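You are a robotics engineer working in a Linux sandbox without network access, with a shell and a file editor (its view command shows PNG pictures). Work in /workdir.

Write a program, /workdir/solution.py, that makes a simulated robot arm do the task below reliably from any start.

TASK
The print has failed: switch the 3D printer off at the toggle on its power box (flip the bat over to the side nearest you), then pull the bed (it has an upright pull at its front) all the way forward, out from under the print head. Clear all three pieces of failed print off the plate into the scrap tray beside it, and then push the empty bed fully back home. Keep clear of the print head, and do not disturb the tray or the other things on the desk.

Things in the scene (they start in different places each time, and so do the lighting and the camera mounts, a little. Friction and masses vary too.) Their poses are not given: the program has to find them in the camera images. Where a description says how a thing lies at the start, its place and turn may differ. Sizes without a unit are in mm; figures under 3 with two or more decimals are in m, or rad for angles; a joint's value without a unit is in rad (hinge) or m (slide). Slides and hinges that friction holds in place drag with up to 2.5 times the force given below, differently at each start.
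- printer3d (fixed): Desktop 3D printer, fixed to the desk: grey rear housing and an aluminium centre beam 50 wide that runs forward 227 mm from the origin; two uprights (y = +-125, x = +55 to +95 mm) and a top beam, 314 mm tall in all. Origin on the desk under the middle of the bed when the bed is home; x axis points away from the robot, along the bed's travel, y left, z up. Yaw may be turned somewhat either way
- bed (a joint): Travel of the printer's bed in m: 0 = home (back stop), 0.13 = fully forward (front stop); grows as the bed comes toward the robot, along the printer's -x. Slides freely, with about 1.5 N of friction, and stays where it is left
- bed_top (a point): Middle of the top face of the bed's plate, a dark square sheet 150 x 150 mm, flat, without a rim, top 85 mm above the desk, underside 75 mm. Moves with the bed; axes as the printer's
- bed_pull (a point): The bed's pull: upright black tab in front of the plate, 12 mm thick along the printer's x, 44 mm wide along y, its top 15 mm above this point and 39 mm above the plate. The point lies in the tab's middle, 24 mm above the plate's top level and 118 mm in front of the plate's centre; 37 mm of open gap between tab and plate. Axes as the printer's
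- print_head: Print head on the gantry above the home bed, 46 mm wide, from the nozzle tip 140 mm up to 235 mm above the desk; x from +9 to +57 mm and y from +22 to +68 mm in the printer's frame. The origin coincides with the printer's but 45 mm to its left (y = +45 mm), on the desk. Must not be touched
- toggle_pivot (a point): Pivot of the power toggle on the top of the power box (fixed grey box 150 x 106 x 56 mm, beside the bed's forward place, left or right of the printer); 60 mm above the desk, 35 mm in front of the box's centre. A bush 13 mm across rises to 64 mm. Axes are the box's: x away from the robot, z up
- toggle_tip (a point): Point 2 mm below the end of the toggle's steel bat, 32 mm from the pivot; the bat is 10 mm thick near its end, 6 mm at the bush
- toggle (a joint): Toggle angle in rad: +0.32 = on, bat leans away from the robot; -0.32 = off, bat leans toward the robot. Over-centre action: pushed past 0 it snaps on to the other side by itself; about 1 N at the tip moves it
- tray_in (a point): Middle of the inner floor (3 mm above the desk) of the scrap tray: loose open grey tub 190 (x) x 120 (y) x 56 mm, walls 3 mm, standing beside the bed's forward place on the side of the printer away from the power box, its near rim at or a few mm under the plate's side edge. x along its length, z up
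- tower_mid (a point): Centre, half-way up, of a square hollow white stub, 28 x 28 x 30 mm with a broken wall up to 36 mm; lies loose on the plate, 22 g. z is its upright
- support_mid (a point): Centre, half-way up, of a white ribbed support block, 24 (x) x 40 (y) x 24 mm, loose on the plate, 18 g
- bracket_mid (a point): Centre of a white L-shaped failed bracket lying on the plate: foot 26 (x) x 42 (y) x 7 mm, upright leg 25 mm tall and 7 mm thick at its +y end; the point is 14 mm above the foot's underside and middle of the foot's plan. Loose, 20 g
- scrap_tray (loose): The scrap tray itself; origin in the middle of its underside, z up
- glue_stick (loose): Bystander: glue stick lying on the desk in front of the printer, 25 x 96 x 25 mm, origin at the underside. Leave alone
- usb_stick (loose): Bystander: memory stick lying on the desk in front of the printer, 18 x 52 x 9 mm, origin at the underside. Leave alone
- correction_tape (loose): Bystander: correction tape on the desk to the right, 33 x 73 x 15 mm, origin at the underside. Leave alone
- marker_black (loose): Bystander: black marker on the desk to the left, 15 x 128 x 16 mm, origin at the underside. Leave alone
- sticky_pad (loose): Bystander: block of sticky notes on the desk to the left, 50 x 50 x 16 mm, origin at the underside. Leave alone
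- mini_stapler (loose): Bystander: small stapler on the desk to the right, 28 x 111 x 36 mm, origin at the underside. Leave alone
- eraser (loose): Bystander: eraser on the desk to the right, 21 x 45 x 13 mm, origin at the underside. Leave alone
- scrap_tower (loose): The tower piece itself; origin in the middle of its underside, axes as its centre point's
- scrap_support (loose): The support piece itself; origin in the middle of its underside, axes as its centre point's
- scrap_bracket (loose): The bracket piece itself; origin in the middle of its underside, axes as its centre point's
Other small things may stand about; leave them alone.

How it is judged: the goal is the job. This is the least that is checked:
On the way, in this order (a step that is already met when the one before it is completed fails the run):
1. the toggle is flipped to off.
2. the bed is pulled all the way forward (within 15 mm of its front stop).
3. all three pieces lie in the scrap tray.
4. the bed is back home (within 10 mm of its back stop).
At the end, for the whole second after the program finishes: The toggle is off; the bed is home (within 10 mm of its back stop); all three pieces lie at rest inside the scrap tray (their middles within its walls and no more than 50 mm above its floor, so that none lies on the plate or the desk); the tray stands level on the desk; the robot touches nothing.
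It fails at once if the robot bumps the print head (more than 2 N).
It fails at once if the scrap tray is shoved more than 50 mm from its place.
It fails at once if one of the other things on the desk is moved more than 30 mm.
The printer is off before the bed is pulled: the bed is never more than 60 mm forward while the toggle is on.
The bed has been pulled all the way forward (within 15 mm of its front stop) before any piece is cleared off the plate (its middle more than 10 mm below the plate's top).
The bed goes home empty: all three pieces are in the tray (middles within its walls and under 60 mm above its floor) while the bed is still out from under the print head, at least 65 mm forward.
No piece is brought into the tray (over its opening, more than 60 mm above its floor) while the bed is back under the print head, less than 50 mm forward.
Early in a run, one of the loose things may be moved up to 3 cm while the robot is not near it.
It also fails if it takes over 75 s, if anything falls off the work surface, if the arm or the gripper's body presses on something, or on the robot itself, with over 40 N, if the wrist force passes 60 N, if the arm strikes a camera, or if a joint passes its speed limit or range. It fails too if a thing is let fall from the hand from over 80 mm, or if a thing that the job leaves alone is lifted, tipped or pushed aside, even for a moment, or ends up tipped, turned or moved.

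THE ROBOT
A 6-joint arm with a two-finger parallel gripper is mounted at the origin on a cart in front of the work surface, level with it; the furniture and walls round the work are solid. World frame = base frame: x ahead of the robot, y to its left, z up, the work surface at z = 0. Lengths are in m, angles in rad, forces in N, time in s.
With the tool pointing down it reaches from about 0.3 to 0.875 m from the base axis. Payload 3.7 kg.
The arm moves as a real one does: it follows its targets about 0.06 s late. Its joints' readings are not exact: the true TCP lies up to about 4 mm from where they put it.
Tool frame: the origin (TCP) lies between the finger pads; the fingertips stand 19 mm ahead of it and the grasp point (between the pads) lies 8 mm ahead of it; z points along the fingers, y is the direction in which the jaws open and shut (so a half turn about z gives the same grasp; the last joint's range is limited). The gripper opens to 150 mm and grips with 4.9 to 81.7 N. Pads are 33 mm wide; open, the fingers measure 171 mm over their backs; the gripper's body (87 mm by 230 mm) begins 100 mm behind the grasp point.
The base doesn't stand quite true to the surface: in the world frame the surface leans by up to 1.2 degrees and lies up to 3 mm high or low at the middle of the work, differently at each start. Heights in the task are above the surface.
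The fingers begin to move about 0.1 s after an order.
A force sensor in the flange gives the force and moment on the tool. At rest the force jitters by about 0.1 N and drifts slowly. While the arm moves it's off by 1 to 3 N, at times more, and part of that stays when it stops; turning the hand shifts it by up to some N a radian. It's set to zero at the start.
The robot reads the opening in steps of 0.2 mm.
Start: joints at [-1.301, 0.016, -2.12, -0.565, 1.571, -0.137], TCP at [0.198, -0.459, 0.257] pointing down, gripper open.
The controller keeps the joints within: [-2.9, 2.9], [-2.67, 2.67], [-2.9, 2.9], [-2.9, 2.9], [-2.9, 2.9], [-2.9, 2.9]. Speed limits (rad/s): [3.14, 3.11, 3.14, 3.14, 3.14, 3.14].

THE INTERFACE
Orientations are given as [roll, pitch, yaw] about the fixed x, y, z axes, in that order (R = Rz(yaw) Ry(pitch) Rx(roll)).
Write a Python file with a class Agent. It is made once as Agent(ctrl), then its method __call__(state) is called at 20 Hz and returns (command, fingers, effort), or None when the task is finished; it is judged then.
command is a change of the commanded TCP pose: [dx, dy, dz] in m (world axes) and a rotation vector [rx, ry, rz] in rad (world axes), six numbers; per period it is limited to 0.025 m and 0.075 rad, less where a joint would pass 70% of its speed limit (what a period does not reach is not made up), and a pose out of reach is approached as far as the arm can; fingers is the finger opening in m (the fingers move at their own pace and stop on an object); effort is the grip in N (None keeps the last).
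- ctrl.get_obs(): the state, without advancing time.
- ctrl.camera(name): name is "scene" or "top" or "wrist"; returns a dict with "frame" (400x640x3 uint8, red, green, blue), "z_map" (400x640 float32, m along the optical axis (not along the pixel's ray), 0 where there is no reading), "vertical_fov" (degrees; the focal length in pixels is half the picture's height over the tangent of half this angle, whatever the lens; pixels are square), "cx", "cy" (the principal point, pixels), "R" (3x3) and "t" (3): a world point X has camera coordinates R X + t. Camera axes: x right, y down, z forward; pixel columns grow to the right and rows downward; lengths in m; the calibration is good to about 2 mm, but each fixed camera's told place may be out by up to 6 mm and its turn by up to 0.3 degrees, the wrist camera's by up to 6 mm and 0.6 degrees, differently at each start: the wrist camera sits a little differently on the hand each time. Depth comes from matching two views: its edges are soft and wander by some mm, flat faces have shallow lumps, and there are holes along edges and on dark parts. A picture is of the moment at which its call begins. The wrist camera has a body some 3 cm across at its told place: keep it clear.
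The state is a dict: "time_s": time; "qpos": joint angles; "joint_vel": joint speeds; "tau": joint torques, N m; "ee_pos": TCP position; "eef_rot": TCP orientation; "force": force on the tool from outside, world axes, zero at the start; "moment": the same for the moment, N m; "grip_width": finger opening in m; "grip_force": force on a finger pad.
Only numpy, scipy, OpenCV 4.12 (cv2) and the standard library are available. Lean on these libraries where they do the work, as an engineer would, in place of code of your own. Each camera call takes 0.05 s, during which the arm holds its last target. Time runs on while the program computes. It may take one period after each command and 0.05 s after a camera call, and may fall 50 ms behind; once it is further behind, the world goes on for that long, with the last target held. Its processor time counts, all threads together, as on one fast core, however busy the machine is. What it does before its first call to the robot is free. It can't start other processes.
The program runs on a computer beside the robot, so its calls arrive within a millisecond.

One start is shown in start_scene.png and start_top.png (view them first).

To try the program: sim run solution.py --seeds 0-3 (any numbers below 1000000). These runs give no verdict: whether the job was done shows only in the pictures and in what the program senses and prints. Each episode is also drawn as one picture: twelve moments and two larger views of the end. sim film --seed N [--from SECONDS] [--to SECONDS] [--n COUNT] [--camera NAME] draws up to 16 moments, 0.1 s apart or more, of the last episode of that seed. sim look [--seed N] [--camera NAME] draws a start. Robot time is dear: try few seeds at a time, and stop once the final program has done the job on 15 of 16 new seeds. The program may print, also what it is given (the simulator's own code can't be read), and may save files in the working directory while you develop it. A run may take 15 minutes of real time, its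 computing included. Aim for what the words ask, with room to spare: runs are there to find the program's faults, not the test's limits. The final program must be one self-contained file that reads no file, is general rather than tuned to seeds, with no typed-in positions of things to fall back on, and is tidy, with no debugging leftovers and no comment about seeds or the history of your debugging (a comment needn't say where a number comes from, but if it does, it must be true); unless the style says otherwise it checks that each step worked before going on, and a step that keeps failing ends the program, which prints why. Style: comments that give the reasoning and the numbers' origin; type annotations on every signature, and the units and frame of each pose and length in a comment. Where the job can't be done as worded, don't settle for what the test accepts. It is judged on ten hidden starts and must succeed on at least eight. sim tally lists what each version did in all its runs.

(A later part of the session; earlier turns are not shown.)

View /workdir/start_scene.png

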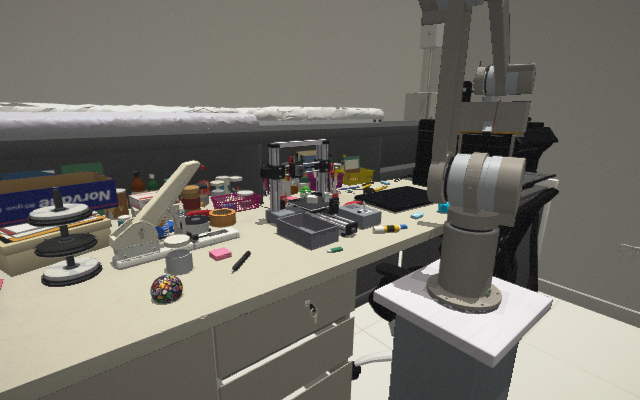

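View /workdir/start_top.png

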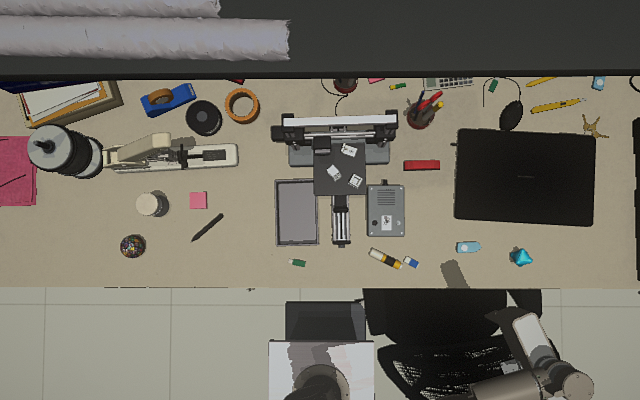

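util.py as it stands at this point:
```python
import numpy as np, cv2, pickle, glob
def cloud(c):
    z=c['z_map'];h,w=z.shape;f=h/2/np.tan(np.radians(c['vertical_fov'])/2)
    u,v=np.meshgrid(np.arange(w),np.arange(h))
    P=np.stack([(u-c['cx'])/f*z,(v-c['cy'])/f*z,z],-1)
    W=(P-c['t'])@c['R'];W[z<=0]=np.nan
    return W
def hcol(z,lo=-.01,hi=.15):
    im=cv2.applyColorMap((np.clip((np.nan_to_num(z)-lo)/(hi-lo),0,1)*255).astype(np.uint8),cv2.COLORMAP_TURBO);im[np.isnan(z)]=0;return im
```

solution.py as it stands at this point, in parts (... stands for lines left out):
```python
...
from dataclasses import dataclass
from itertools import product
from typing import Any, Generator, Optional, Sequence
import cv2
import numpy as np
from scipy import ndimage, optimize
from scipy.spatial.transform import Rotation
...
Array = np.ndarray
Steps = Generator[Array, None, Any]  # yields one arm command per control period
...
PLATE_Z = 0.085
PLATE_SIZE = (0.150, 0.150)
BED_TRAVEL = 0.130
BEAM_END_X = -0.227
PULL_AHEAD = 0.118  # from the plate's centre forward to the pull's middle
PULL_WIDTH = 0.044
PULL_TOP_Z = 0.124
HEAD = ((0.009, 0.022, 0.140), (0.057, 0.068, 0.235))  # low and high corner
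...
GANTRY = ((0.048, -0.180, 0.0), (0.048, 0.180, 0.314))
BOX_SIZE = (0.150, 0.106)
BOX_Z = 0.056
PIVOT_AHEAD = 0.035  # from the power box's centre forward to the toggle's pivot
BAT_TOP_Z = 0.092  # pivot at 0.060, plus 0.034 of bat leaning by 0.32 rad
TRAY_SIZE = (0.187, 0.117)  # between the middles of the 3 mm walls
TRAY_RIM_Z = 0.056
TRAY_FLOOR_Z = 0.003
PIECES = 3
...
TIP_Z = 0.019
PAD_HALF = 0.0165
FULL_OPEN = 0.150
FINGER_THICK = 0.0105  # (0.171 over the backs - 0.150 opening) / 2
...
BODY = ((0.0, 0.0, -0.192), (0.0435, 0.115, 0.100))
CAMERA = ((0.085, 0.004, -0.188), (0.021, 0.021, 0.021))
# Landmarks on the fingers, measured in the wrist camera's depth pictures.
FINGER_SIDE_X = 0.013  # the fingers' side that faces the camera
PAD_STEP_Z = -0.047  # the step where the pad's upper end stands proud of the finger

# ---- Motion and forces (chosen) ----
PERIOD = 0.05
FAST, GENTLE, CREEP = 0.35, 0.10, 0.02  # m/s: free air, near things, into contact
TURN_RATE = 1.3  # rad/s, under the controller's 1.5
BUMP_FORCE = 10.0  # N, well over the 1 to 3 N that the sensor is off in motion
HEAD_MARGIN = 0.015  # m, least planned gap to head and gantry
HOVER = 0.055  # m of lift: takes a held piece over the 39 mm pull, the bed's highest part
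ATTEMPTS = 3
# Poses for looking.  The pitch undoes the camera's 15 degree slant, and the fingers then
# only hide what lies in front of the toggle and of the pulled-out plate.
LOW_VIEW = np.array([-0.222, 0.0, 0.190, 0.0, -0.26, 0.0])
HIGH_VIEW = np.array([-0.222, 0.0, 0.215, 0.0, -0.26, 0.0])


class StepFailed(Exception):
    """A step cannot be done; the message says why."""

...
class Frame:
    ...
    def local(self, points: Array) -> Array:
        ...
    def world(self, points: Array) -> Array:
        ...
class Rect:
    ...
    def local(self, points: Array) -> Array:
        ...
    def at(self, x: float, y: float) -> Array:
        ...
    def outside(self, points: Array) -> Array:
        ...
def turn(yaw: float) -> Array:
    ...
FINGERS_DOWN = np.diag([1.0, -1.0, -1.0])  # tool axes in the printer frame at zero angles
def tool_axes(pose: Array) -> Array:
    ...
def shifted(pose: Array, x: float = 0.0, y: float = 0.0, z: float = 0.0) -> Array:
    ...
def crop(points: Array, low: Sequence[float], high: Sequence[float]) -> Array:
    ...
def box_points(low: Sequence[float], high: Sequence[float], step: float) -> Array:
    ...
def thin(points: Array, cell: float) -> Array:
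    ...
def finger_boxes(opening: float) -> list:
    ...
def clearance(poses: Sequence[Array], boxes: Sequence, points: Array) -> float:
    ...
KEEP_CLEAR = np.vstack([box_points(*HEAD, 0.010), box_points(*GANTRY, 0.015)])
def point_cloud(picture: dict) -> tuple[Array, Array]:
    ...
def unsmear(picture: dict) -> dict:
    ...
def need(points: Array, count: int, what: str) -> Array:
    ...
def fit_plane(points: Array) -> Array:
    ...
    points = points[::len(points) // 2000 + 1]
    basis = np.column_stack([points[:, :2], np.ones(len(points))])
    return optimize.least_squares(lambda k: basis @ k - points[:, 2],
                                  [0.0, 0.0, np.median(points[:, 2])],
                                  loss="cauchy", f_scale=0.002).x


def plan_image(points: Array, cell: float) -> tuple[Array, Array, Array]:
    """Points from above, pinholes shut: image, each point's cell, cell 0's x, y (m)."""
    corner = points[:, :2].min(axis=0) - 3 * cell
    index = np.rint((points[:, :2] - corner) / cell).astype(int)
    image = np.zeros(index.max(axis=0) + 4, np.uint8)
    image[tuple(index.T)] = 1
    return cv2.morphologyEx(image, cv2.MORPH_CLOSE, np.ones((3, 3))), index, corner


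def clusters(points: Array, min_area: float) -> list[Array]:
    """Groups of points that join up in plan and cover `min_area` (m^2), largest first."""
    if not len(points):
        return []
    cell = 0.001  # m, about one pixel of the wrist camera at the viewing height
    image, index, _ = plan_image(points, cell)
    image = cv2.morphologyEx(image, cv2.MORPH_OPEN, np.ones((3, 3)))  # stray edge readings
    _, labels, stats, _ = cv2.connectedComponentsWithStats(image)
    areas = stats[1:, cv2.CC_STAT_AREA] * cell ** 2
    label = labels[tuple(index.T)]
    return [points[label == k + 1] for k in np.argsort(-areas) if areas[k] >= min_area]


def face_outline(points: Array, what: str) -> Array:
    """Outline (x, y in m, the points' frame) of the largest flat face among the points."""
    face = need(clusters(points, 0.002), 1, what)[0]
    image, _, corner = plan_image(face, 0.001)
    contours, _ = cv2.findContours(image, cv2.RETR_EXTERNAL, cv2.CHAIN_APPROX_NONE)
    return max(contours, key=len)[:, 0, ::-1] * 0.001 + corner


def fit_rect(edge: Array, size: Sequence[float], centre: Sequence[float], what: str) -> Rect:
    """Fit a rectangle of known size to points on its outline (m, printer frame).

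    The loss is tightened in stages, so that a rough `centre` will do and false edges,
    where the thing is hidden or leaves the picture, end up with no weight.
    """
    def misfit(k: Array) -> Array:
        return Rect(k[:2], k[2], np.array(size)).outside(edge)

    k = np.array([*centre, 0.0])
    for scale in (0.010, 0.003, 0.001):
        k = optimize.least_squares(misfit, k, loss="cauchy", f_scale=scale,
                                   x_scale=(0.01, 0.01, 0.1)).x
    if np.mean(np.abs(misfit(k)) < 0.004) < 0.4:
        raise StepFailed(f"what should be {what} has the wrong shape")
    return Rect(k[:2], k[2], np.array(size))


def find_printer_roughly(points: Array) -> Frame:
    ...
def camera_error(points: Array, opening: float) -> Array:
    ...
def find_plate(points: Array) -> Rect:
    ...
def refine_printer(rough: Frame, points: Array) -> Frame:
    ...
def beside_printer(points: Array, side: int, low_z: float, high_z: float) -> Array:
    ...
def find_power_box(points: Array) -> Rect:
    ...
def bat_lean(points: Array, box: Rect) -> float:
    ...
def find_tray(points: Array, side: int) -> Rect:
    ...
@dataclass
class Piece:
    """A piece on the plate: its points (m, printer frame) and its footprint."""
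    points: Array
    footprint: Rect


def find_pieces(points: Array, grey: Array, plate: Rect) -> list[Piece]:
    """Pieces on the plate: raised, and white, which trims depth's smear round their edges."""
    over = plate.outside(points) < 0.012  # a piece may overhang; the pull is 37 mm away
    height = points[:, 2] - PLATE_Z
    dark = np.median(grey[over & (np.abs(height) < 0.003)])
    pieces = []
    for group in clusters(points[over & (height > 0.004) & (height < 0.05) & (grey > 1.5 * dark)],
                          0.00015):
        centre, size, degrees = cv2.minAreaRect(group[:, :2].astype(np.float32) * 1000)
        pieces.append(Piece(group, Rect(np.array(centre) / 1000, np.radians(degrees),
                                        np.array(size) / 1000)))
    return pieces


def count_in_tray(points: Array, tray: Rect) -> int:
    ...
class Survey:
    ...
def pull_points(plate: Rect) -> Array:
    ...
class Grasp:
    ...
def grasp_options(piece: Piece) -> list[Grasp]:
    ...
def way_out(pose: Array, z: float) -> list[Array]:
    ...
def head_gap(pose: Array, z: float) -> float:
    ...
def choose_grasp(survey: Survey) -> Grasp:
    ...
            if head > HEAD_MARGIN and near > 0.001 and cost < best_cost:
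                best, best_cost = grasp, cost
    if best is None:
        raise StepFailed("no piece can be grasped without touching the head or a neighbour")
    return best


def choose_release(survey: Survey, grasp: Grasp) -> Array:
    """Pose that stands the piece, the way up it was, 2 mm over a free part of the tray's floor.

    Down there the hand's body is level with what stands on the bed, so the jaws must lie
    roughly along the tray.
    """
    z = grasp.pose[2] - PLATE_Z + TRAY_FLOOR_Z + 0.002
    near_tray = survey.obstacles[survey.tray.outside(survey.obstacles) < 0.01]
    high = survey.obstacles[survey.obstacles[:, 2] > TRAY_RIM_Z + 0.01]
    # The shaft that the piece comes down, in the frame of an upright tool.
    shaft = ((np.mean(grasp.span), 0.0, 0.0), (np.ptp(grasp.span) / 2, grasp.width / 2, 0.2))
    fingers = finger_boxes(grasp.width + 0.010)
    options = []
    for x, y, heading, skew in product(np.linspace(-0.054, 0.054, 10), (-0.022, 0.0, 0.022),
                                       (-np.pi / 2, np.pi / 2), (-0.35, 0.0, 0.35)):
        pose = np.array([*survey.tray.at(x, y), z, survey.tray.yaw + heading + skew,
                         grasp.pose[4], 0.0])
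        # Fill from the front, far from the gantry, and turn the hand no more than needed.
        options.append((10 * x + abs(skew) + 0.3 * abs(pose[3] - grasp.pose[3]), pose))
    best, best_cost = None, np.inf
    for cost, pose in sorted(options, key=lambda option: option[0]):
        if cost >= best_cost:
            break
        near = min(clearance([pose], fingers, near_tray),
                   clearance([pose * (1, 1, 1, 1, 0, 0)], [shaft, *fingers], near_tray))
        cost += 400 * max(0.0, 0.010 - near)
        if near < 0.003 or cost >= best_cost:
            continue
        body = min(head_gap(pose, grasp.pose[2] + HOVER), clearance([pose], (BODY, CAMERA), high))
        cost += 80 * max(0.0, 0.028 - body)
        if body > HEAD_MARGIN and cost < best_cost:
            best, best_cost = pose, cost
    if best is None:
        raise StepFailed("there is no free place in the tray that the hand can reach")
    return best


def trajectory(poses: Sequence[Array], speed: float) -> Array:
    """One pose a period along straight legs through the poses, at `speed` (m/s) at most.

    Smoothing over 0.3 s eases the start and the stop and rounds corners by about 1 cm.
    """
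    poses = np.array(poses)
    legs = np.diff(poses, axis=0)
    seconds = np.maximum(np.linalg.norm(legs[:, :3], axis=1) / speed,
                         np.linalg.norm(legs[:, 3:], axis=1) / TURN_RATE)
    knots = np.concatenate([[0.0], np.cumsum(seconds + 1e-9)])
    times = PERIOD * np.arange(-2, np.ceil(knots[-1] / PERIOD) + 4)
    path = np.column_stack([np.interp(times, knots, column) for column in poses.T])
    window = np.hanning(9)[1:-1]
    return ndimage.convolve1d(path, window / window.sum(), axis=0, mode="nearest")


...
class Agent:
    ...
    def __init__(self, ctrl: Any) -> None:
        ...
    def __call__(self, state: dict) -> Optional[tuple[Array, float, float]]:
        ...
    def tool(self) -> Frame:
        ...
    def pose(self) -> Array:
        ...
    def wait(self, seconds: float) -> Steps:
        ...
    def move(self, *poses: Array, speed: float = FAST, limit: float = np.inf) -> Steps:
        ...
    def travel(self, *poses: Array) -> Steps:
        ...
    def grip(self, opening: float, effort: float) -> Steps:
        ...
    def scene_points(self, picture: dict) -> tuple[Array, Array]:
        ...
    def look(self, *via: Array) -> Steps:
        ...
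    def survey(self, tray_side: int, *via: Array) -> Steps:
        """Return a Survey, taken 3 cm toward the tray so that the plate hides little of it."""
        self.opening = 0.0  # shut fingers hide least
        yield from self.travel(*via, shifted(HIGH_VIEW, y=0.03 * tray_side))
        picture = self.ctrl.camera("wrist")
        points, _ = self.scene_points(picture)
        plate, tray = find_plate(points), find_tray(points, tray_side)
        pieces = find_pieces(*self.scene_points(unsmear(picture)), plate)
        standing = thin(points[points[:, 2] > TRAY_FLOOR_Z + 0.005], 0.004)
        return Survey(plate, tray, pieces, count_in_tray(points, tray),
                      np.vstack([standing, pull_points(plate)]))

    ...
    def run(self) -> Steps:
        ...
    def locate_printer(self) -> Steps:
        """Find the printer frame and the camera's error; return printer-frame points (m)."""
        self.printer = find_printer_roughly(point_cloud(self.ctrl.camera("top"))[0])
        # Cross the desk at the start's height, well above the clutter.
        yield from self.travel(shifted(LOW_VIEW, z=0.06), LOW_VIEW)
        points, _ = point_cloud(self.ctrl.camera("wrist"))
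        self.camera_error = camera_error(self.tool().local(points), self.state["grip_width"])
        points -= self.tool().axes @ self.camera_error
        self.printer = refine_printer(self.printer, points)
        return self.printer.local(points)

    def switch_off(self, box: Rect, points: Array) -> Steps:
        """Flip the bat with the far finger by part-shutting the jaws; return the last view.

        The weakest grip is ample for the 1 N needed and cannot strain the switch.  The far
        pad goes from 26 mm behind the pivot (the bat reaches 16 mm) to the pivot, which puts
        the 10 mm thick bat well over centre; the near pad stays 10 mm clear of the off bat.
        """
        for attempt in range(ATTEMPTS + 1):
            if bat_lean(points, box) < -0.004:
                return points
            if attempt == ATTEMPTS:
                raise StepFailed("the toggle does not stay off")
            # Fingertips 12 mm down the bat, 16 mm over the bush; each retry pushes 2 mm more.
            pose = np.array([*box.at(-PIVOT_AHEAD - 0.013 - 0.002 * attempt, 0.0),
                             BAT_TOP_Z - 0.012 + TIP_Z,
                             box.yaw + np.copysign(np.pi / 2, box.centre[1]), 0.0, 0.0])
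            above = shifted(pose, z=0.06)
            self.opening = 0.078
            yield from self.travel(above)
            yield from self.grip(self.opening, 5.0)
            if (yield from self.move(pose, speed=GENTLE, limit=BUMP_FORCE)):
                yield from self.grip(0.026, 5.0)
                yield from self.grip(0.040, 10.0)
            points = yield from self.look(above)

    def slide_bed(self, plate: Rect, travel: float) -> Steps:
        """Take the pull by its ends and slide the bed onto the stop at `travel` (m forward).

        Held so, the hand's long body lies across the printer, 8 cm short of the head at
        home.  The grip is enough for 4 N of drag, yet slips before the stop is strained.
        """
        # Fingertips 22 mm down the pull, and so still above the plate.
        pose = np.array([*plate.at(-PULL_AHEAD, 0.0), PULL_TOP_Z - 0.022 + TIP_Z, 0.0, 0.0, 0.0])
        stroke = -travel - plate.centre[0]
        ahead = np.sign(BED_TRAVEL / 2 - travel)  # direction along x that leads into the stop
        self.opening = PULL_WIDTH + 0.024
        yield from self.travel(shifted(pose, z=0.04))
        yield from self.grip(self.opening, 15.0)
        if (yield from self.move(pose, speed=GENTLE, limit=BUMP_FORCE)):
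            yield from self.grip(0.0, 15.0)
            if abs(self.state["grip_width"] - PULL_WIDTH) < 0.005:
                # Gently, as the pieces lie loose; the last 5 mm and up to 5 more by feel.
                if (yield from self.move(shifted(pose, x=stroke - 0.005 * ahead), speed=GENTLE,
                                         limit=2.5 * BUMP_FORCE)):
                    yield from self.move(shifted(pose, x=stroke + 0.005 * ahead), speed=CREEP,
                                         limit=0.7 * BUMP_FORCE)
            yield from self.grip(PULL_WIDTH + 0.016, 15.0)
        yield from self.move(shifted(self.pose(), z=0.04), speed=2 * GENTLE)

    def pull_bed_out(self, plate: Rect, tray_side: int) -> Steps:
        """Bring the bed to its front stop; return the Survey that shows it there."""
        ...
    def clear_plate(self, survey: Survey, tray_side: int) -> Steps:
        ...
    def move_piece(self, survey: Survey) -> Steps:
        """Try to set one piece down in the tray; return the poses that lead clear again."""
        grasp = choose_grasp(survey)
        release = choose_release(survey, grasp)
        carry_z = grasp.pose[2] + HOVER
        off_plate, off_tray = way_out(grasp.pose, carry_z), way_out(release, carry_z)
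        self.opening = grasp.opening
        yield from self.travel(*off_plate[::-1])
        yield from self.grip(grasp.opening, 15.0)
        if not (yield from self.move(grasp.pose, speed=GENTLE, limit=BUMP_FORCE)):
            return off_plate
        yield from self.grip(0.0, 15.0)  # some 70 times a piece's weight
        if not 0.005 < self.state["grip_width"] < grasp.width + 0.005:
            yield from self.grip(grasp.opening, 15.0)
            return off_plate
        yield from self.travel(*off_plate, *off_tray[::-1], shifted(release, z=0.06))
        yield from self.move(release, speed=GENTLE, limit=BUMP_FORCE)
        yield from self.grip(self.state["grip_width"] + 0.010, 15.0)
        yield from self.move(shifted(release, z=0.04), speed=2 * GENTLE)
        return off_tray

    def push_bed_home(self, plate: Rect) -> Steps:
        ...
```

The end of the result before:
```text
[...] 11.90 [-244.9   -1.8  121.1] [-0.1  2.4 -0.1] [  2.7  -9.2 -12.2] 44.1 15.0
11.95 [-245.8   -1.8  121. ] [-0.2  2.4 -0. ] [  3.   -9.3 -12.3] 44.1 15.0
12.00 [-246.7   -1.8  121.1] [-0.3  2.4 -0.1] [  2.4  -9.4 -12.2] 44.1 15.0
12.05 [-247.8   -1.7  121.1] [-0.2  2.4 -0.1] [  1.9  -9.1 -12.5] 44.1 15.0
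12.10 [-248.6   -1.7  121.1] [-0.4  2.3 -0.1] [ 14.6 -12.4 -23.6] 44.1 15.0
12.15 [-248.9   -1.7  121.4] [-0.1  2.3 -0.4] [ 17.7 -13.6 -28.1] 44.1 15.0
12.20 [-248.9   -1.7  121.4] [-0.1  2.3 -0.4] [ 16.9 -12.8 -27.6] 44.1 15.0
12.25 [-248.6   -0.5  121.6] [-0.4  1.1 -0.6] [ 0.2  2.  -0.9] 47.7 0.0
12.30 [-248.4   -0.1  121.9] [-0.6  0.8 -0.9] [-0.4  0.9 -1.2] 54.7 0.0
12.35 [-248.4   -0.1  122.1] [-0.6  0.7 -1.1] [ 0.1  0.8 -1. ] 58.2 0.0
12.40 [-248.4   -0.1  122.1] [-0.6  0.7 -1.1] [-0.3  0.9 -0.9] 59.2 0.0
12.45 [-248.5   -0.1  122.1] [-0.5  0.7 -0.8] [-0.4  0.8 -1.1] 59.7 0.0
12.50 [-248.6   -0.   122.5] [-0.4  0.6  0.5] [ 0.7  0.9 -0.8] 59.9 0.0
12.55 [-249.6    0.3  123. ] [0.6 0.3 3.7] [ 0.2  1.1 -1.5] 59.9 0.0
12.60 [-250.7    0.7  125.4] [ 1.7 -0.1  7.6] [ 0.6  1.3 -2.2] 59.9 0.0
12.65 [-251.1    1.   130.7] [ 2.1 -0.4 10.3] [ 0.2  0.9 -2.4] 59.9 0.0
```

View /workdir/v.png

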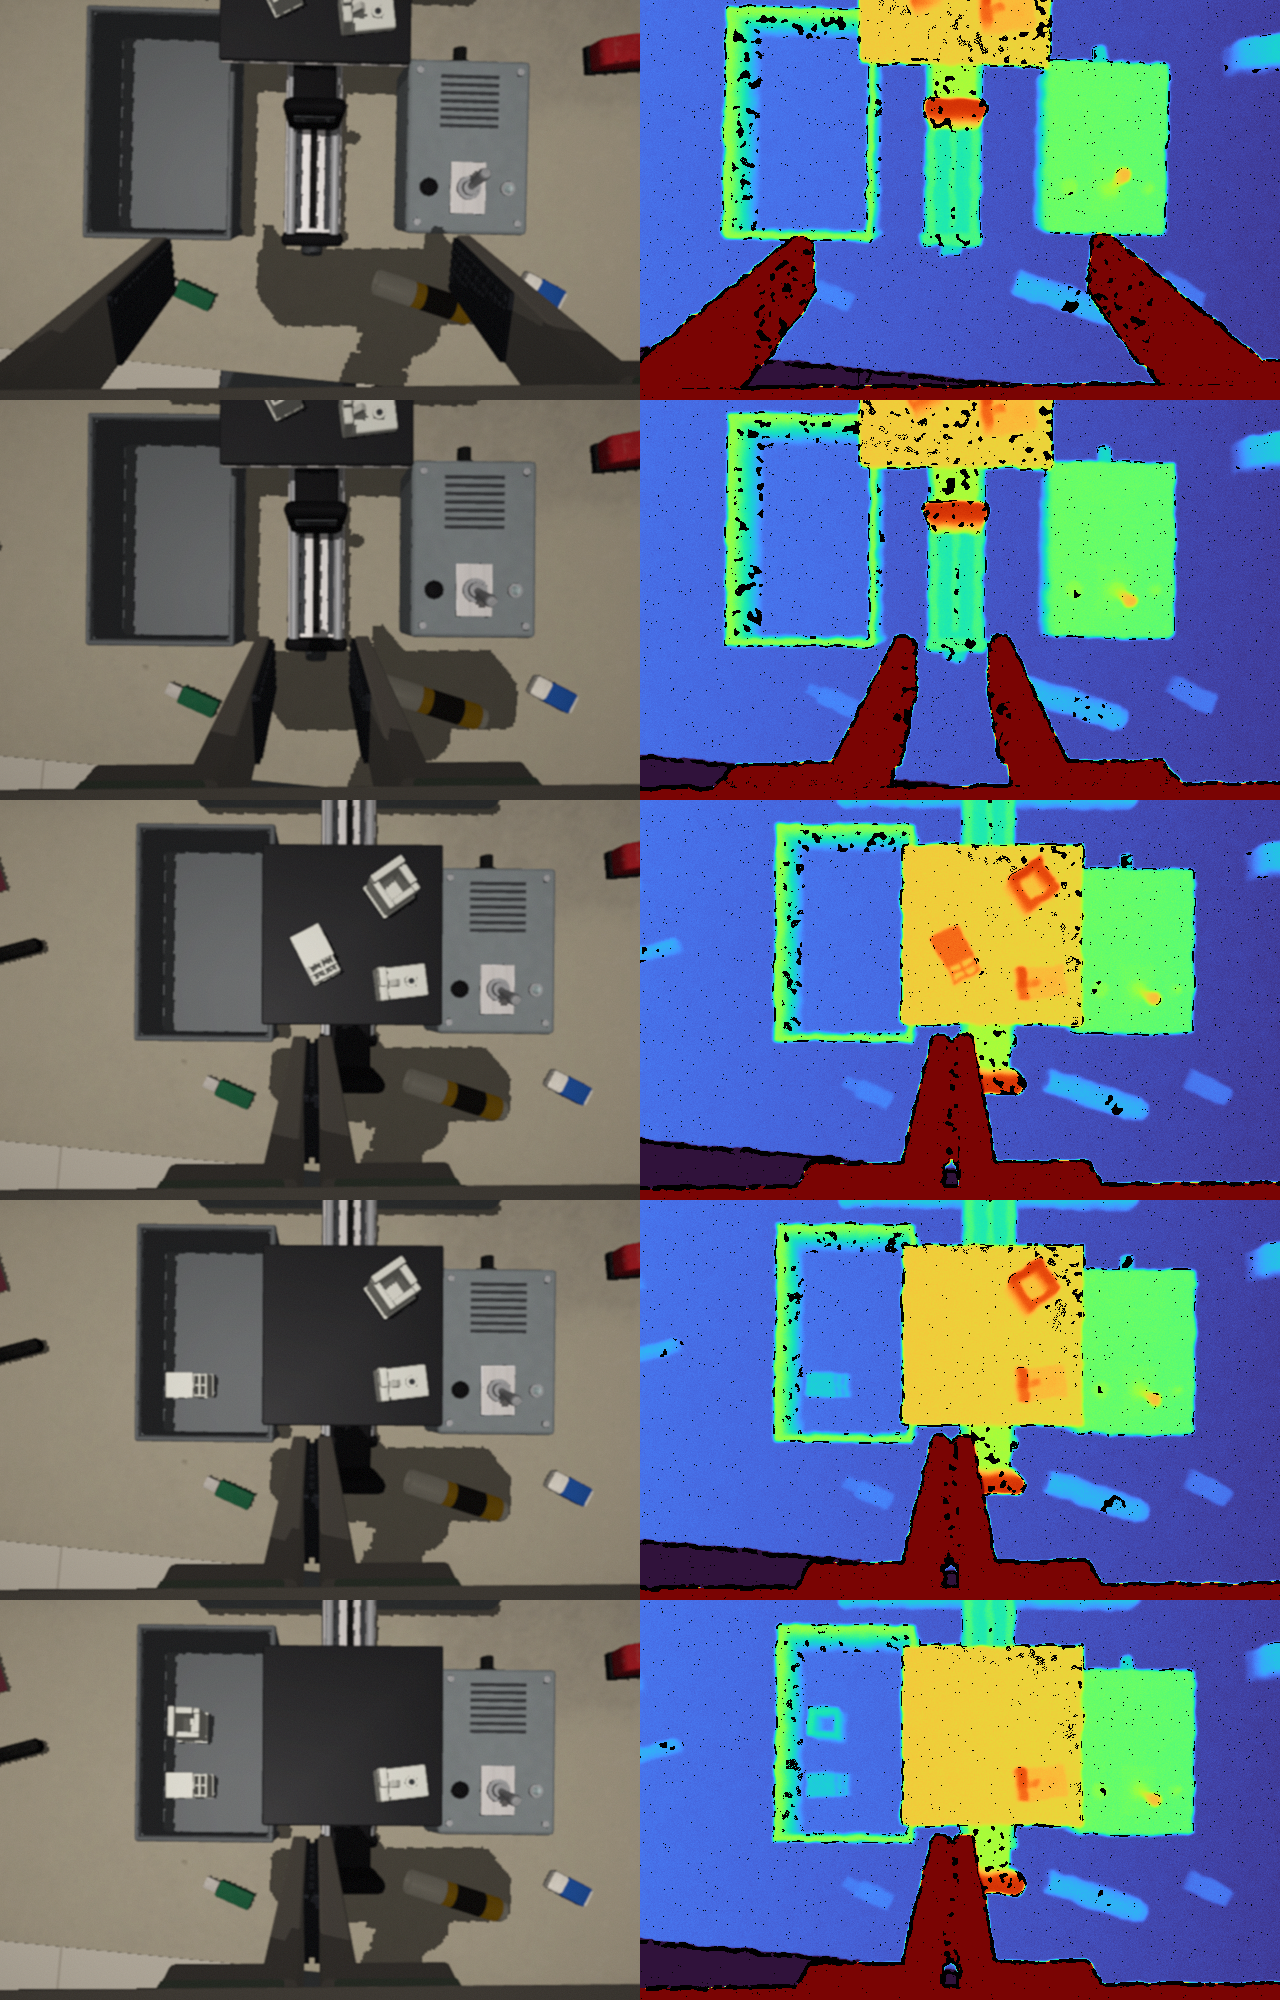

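```bash
cd /workdir; cat > t3.py <<'E'
from util import *
from solution import *
np.set_printoptions(precision=2,suppress=True,linewidth=200)
def tool(st): return Frame(st['ee_pos'],Rotation.from_euler('xyz',st['eef_rot']).as_matrix())
d=pickle.load(open(glob.glob('cap0_*')[0],'rb'));print('start',camera_error(tool(d['st']).local(point_cloud(d['wrist'])[0]),.15)*1e3)
for fn in sorted(glob.glob('data/c1*')):
    d=pickle.load(open(fn,'rb'));F=find_printer_roughly(point_cloud(d['top'])[0])
    c=d['w'][0];P,g=point_cloud(c);G=refine_printer(F,P);Q=G.local(P);pl=find_plate(Q);o=pl.outside(Q)<0
    print('plate',np.percentile(g[o&(abs(Q[:,2]-.085)<.002)],[2,25,50,75,95]))
    for p in find_pieces(Q,g,pl): print('  ',np.percentile(g[(p.footprint.outside(Q)<-.003)&(Q[:,2]>.09)&(Q[:,2]<.13)],[2,10,25,50,90]))
E
python3 t3.py
```

```text
start [-0.05  0.79 -1.59]
plate [14. 36. 42. 47. 56.]
   [ 63.22 119.   195.   230.   232.  ]
   [ 59.  90. 141. 215. 227.]
   [ 54.  56.  62. 101. 110.]
plate [12. 35. 41. 47. 55.]
   [ 76.  112.4 173.  211.  214. ]
   [ 95. 145. 188. 210. 215.]
   [ 75.  77.  85. 127. 204.]
plate [28.   46.   50.   53.75 58.  ]
   [ 75.  108.9 180.  223.  225. ]
   [ 76.  78. 110. 205. 225.]
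   [ 72.72  82.   101.   112.   206.  ]
```

```bash
cd /workdir; python3 - <<'E'
s=open('solution.py').read()
def rep(a,b):
    global s
    assert s.count(a)==1,(s.count(a),a)
    s=s.replace(a,b)
def between(a,b,new):
    global s
    i=s.index(a);j=s.index(b,i);s=s[:i]+new+s[j:]
rep("LOW_VIEW = np.array([-0.222, 0.0, 0.190,","LOW_VIEW = np.array([-0.185, 0.0, 0.190,")
rep('''def plan_image(points: Array, cell: float) -> tuple[Array, Array, Array]:
    """Points from above, pinholes shut: image, each point's cell, cell 0's x, y (m)."""
    corner = points[:, :2].min(axis=0) - 3 * cell
    index = np.rint((points[:, :2] - corner) / cell).astype(int)
    image = np.zeros(index.max(axis=0) + 4, np.uint8)
    image[tuple(index.T)] = 1
    return cv2.morphologyEx(image, cv2.MORPH_CLOSE, np.ones((3, 3))), index, corner
''','''def plan_image(points: Array, gap: int) -> tuple[Array, Array, Array]:
    """Points drawn from above, with holes under `gap` cells shut and stray readings dropped.

    Returns the image, each point's cell, and x, y (m, the points' frame) of the first cell.
    """
    corner = points[:, :2].min(axis=0) - gap * PLAN_CELL
    index = np.rint((points[:, :2] - corner) / PLAN_CELL).astype(int)
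    image = np.zeros(index.max(axis=0) + gap + 1, np.uint8)
    image[tuple(index.T)] = 1
    image = cv2.morphologyEx(image, cv2.MORPH_CLOSE, np.ones((gap, gap)))
    return cv2.morphologyEx(image, cv2.MORPH_OPEN, np.ones((3, 3))), index, corner
''')
between("    cell = 0.001  # m, about one","    _, labels,","    image, index, _ = plan_image(points, 3)\n")
rep("* cell ** 2","* PLAN_CELL ** 2")
rep("ATTEMPTS = 3\n","ATTEMPTS = 3\nPLAN_CELL = 0.001  # m, about one pixel of the wrist camera from the poses below\n")
between("    face = need(clusters","\n\ndef fit_rect",'''    image, _, corner = plan_image(need(points, 2000, what), 9)  # dark faces are full of holes
    contours, _ = cv2.findContours(image, cv2.RETR_EXTERNAL, cv2.CHAIN_APPROX_NONE)
    return max(contours, key=cv2.contourArea)[:, 0, ::-1] * PLAN_CELL + corner
''')
between("def find_pieces","        centre, size, degrees",'''def find_pieces(points: Array, lifted: Array, grey: Array, plate: Rect) -> list[Piece]:
    """Pieces on the plate, from printer-frame points (m), plain and unsmeared (`lifted`).

    A point counts if it is raised and its grey well above the plate's (about twice, even
    in shadow), or if it is so high that its colour does not matter.
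    """
    dark = np.median(grey[(plate.outside(lifted) < 0) & (np.abs(lifted[:, 2] - PLATE_Z) < 0.003)])
    raised = np.vstack([lifted[(lifted[:, 2] > PLATE_Z + 0.004) & (grey > 1.5 * dark)],
                        points[points[:, 2] > PLATE_Z + 0.018]])
    pieces = []
    # A piece may overhang the edge; the pull, 37 mm off, is left out.
    for group in clusters(raised[plate.outside(raised) < 0.02], 0.0002):
''')
rep("find_pieces(*self","find_pieces(points, *self")
between("def choose_release","def trajectory",'''def choose_release(survey: Survey, grasp: Grasp) -> Array:
    """Pose that stands the piece, the way up it was, on a free part of the tray's floor.

    Little of the floor can be reached, because down there the hand's body is level with
    the gantry and with what stands on the bed.  So the tray is packed from its front outer
    corner.  Letting go 2 mm up is the rule, and 25 mm up the way out when nothing fits.
    """
    tray, obstacles = survey.tray, survey.obstacles
    floor_z = grasp.pose[2] - PLATE_Z + TRAY_FLOOR_Z
    near_tray = obstacles[tray.outside(obstacles) < 0.01]
    high = obstacles[obstacles[:, 2] > PLATE_Z - 0.005]
    # The shaft that the piece comes down, in the frame of an upright tool.
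    shaft = ((np.mean(grasp.span), 0.0, 0.0), (np.ptp(grasp.span) / 2, grasp.width / 2, 0.2))
    fingers = finger_boxes(grasp.width + LET_GO)
    options = []
    for x, y in product(np.linspace(-0.064, 0.064, 17), np.linspace(-0.032, 0.032, 9)):
        spot = tray.at(x, y * np.sign(tray.centre[1]))
        distance = np.linalg.norm(near_tray[:, :2] - spot, axis=1)
        if distance.min() < 0.015:  # less than half the narrowest piece plus a gap
            continue
        around = near_tray[distance < 0.06]
        for heading, drop in product(np.radians([-90, -65, -25, 0, 25, 65, 90]), (0.002, 0.025)):
            yaw = tray.yaw + heading
            tcp = spot - np.mean(grasp.span) * turn(yaw)[:2, 0]
            cost = (20 * x - 10 * y + 100 * drop + 0.3 * abs(np.sin(2 * heading))
                    + 0.1 * abs(yaw - grasp.pose[3]))
            options.append((cost, np.array([*tcp, floor_z + drop, yaw, grasp.pose[4], 0.0]), around))
    best, best_cost = None, np.inf
    for cost, pose, around in sorted(options, key=lambda option: option[0]):
        if cost >= best_cost:
            break
        near = min(clearance([pose], fingers, around),
                   clearance([pose * (1, 1, 1, 1, 0, 0)], [shaft, *fingers], around))
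        cost += 600 * max(0.0, 0.007 - near)
        if near < 0.003 or cost >= best_cost:
            continue
        head = head_gap(pose, grasp.pose[2] + HOVER)
        cost += 80 * max(0.0, 0.028 - head)
        if head > HEAD_MARGIN and cost < best_cost and clearance([pose], [BODY], high) > 0.010:
            best, best_cost = pose, cost
    if best is None:
        raise StepFailed("there is no free place in the tray that the hand can reach")
    return best


''')
rep("ATTEMPTS = 3\n","LET_GO = 0.008  # m that the jaws open to release a piece\nATTEMPTS = 3\n")
rep('self.state["grip_width"] + 0.010','self.state["grip_width"] + LET_GO')
between("        self.printer = find_printer_roughly","        self.printer = refine_printer",'''        points, _ = point_cloud(self.ctrl.camera("wrist"))
        self.camera_error = camera_error(self.tool().local(points), self.state["grip_width"])
        self.printer = find_printer_roughly(point_cloud(self.ctrl.camera("top"))[0])
        self.opening = 0.050  # the beam's end shows between the fingers, the box outside them
        # Cross the desk at the start's height, well above the clutter.
        points = self.printer.world((yield from self.look(shifted(LOW_VIEW, z=0.06))))
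''')
rep('''(the bat reaches 16 mm) to the pivot, which puts
        the 10 mm thick bat well over centre; the near pad stays 10 mm clear of the off bat.''','''(the bat reaches 16 mm) to 2 mm, which puts the
        10 mm thick bat 3 mm over centre; the near pad stays 12 mm clear of the off bat.''')
rep("self.grip(0.026, 5.0)","self.grip(0.030, 5.0)")
between("        stroke = -travel","        yield from self.move(shifted(self.pose(), z=0.04)",'''        stroke = -travel - plate.centre[0]
        ahead = np.sign(BED_TRAVEL / 2 - travel)  # direction along x that leads into the stop
        self.opening = PULL_WIDTH + 0.024
        yield from self.travel(shifted(pose, z=0.04))
        yield from self.grip(self.opening, 10.0)
        if (yield from self.move(pose, speed=GENTLE, limit=BUMP_FORCE)):
            yield from self.grip(0.0, 10.0)
            if abs(self.state["grip_width"] - PULL_WIDTH) < 0.005:
                # Gripping draws the hand onto the pull's middle: follow, not to load the rail.
                pose[1] = self.printer.local(self.tool().origin)[1]
                yield from self.move(pose, speed=GENTLE)
                # Gently, as the pieces lie loose; the last 6 mm and up to 6 more by feel.
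                if (yield from self.move(shifted(pose, x=stroke - 0.006 * ahead), speed=GENTLE,
                                         limit=2 * BUMP_FORCE)):
                    yield from self.move(shifted(pose, x=stroke + 0.006 * ahead), speed=CREEP,
                                         limit=0.7 * BUMP_FORCE)
            yield from self.grip(PULL_WIDTH + 0.016, 10.0)
''')
rep("0.35, 0.10, 0.02 ","0.35, 0.10, 0.008 ")
open('solution.py','w').write(s)
E
cat > cal.txt <<'E'

_B=Agent
class Agent(_B):
    def push_bed_home(s,plate):
        for (x,y,yaw) in ((.05,.04,0),(-.04,-.04,1.2)):
            p=np.array([*plate.at(x,y),PLATE_Z+TIP_Z,yaw,0,0]);s.opening=.03
            yield from s.travel(shifted(p,z=.05));yield from s.move(shifted(p,z=.007),speed=.1,limit=8);yield from s.wait(.3)
            yield from s.move(shifted(p,z=-.006),speed=.006,limit=4)
            print('TOUCH dz',(s.printer.local(s.tool().origin)-p[:3])*1e3, (s.pose()-p)[2]*1e3)
            yield from s.move(shifted(p,z=.06))
        yield from super().push_bed_home(plate)
E
cat solution.py wrap.txt cal.txt > dev.py; sim run dev.py --seeds 0-2
```

```text
seed 0: ran (39.53 s, 0.72 s of it while the program computed)
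  peaks (forces smoothed over 0.04 s; joint_speed as a share of its limit): {'wrist_N': 22.04, 'joint_speed': 0.62}
  printed:
    0.0 camera_error [0.01] [-0.1066  0.816  -1.57  ]
    2.5 find_plate [0.01] (array([1.8633, 2.8583]), np.float64(0.89))
    2.5 bat_lean [0.01] 6.7
    8.3 bat_lean [0.01] -10.5
    8.3 find_plate [0.01] (array([-5.3906, -0.2991]), np.float64(0.49))
       10.1 grip 0.0000 -> 0.0441 [ 0.4  1.6 -4. ]
       12.0 guarded True [  3.6   3.5 -14.6] left [-0.  0. -0.]
       13.4 guarded False [ 7.1  1.9 -2. ] left [-2.  0. -0.]
    14.8 find_plate [0.02] (array([-130.2753,   -0.6706]), np.float64(0.28))
    14.8 find_pieces [0.02] [[-171.0, -39.0, 28.0, 44.0], [-150.0, 30.0, 43.0, 27.0], [-97.0, -30.0, 33.0, 35.0]]
    14.8 count_in_tray [0.01] (0, array([-126.5112,  130.8107]), np.float64(-0.1))
    14.8 choose_grasp [0.02] (array([-0.1493,  0.0303,  0.108 ,  0.4589, -0.    ,  0.    ]), 'w 0.0271 o 0.0451 c 0.32 head 0.066')
    14.8 choose_release [0.04] [-0.1745  0.1562  0.028   1.5695 -0.      0.    ]
       17.2 grip 0.0000 -> 0.0239 [-0.  -0.5 -0.3]
    22.4 find_plate [0.01] (array([-130.3323,   -0.5663]), np.float64(0.52))
    22.4 find_pieces [0.02] [[-171.0, -40.0, 28.0, 43.0], [-97.0, -30.0, 32.0, 34.0]]
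    22.4 count_in_tray [0.01] (1, array([-126.352 ,  130.9391]), np.float64(-0.3))
    22.4 choose_grasp [0.02] (array([-0.0969, -0.0302,  0.108 ,  0.5961, -0.    ,  0.    ]), 'w 0.0338 o 0.0518 c 0.40 head 0.041')
    22.4 choose_release [0.04] [-0.1664  0.1151  0.028   1.5648 -0.      0.    ]
       24.9 grip 0.0000 -> 0.0280 [-0.4  0.4 -1. ]
    30.2 find_plate [0.01] (array([-129.3788,   -0.0789]), np.float64(0.71))
    30.2 find_pieces [0.02] [[-171.0, -40.0, 28.0, 43.0]]
    30.2 count_in_tray [0.01] (1, array([-126.5704,  130.8215]), np.float64(-0.2))
    30.2 choose_grasp [0.00] (array([-0.1725, -0.0314,  0.108 , -1.4414, -0.    ,  0.    ]), 'w 0.0277 o 0.0457 c 0.42 head 0.072')
    30.2 choose_release [0.04] [-0.1267  0.1468  0.028  -0.0032 -0.      0.    ]
       33.3 grip 0.0000 -> 0.0258 [-0.3  0.1 -0.6]
    38.1 find_plate [0.02] (array([-129.798 ,   -0.8333]), np.float64(0.69))
    38.1 find_pieces [0.02] []
    38.1 count_in_tray [0.01] (2, array([-126.4287,  130.9747]), np.float64(-0.2))
    Stopped: the plate is empty but only 2 pieces show in the tray.
    /workdir/data/r_672_6.pkl
seed 1: ran (30.53 s, 0.73 s of it while the program computed)
  peaks (forces smoothed over 0.04 s; joint_speed as a share of its limit): {'wrist_N': 20.67, 'joint_speed': 0.6}
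  printed:
    0.0 camera_error [0.01] [ 0.2424 -5.054   0.1628]
    2.5 find_plate [0.01] (array([ -9.859 , -10.9773]), np.float64(0.31))
    2.5 bat_lean [0.01] 9.3
    8.0 bat_lean [0.01] -9.4
    8.0 find_plate [0.01] (array([-14.5347,   0.2343]), np.float64(0.59))
       9.8 grip 0.0000 -> 0.0441 [-0.6  4.3 -3.3]
       11.6 guarded True [ 7.  -1.6 -8.1] left [-0. -0.  0.]
       12.3 guarded False [ 6.9 -1.1 -6.4] left [-6.8 -0.   0. ]
    13.8 find_plate [0.01] (array([-128.6738,    1.019 ]), np.float64(-0.26))
    13.8 find_pieces [0.02] [[-68.0, 35.0, 31.0, 47.0], [-151.0, 21.0, 26.0, 43.0], [-153.0, -38.0, 33.0, 32.0]]
    13.8 count_in_tray [0.01] (0, array([-133.7881, -133.5699]), np.float64(-0.1))
    13.8 choose_grasp [0.04] (array([-0.1521,  0.021 ,  0.108 , -0.2634, -0.    ,  0.    ]), 'w 0.0258 o 0.0438 c 0.28 head 0.069')
    13.8 choose_release [0.05] [-0.1818 -0.1561  0.028  -1.5725 -0.      0.    ]
       16.1 grip 0.0000 -> 0.0239 [-0.7  0.  -0.6]
    21.4 find_plate [0.01] (array([-128.9046,    0.7974]), np.float64(-0.15))
    21.4 find_pieces [0.02] [[-68.0, 34.0, 45.0, 31.0], [-153.0, -38.0, 32.0, 31.0]]
    21.4 count_in_tray [0.02] (1, array([-133.9153, -133.6863]), np.float64(-0.5))
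    21.4 choose_grasp [0.02] (array([-0.1534, -0.0384,  0.108 , -0.2052, -0.    ,  0.    ]), 'w 0.0322 o 0.0502 c 0.34 head 0.094')
    21.4 choose_release [0.05] [-0.1658 -0.1169  0.028  -1.5796 -0.      0.    ]
       23.6 grip 0.0000 -> 0.0280 [-0.3  0.3 -0.6]
    29.1 find_plate [0.02] (array([-128.8771,    1.2079]), np.float64(-0.28))
    29.1 find_pieces [0.01] [[-68.0, 36.0, 31.0, 49.0]]
    29.1 count_in_tray [0.01] (1, array([-133.6059, -134.7666]), np.float64(-0.8))
    Stopped: no piece can be grasped without touching the head or a neighbour.
    /workdir/data/r_691_-16.pkl
seed 2: ran (54.34 s, 0.74 s of it while the program computed)
  peaks (forces smoothed over 0.04 s; joint_speed as a share of its limit): {'wrist_N': 18.51, 'joint_speed': 0.66}
  printed:
    0.0 camera_error [0.01] [-1.2972  0.0614  1.0874]
    2.6 find_plate [0.01] (array([-9.0918, -4.9118]), np.float64(0.2))
    2.6 bat_lean [0.01] 10.2
    8.2 bat_lean [0.01] -8.2
    8.2 find_plate [0.01] (array([-13.2151,   1.6157]), np.float64(-0.49))
       10.1 grip 0.0000 -> 0.0441 [-0.4 -2.5 -3.7]
       11.9 guarded True [  6.1   5.6 -11.3] left [ 0.  0. -0.]
       13.2 guarded False [ 7.  -1.  -0.3] left [-2.8 -0.  -0. ]
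    14.7 find_plate [0.01] (array([-128.6807,    2.2691]), np.float64(0.06))
    14.7 find_pieces [0.02] [[-170.0, 51.0, 50.0, 28.0], [-139.0, -40.0, 44.0, 29.0], [-69.0, -11.0, 33.0, 40.0]]
    14.7 count_in_tray [0.01] (0, array([-128.6855, -130.9727]), np.float64(-1.6))
    14.7 choose_grasp [0.02] (array([-0.1331, -0.0339,  0.108 ,  0.7835, -0.    ,  0.    ]), 'w 0.0287 o 0.0467 c 0.37 head 0.064')
    14.7 choose_release [0.04] [-0.1771 -0.1457  0.028   1.5425 -0.      0.    ]
       17.3 grip 0.0000 -> 0.0258 [ 0.2  0.1 -1. ]
    22.2 find_plate [0.02] (array([-128.9083,    1.9734]), np.float64(-0.45))
    22.2 find_pieces [0.02] [[-170.0, 51.0, 49.0, 28.0], [-68.0, -12.0, 33.0, 41.0]]
    22.2 count_in_tray [0.01] (1, array([-128.7575, -130.7392]), np.float64(-2.0))
    22.2 choose_grasp [0.02] (array([-0.1705,  0.0503,  0.108 ,  1.4864, -0.    ,  0.    ]), 'w 0.0282 o 0.0462 c 0.43 head 0.062')
    22.2 choose_release [0.05] [-0.1293 -0.1475  0.028   1.5366 -0.      0.    ]
       25.3 grip 0.0000 -> 0.0239 [-0.2  0.1 -1.1]
    30.3 find_plate [0.01] (array([-129.1439,    2.3356]), np.float64(-0.83))
    30.3 find_pieces [0.02] [[-71.0, -11.0, 34.0, 36.0]]
    30.3 count_in_tray [0.01] (2, array([-128.8919, -130.7383]), np.float64(-1.8))
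    30.3 choose_grasp [0.01] (array([-0.0745, -0.0105,  0.1106, -0.03  , -0.1745,  0.    ]), 'w 0.0339 o 0.0519 c 0.69 head 0.047')
    30.3 choose_release [0.05] [-0.0928 -0.1479  0.0306 -0.0321 -0.1745  0.    ]
       32.7 grip 0.0000 -> 0.0289 [-1.  -0.4 -0.8]
    37.1 find_plate [0.02] (array([-129.011,    0.677]), np.float64(-0.1))
    37.1 find_pieces [0.01] []
    37.1 count_in_tray [0.01] (3, array([-128.8677, -130.6103]), np.float64(-1.6))
       40.7 guarded False [-2.1 -0.2  4.7] left [ 0.   0.  -4.9]
    TOUCH dz [ 0.3547 -0.395   0.076 ] -1.0999999962614941
       45.3 guarded False [-2.2  0.6  5.3] left [ 0.   0.  -4.6]
    TOUCH dz [ 0.3986 -0.4781 -0.2423] -1.399999996123058
       48.4 grip 0.0000 -> 0.0441 [ 2.   4.5 -6. ]
       50.3 guarded True [-6.6  1.7  1.6] left [-0. -0. -0.]
       51.5 guarded False [-12.    1.1  11.6] left [ 4.  0. -0.]
    53.0 find_plate [0.01] (array([-0.2499,  1.9554]), np.float64(-0.27))
    Done: printer off, three pieces in the tray, bed home.
    /workdir/data/r_688_-4.pkl
seed 0 drawn, picture: /workdir/pics/film_8_0.png
seed 1 drawn, picture: /workdir/pics/film_8_1.png
seed 2 drawn, picture: /workdir/pics/film_8_2.png
3 run
```

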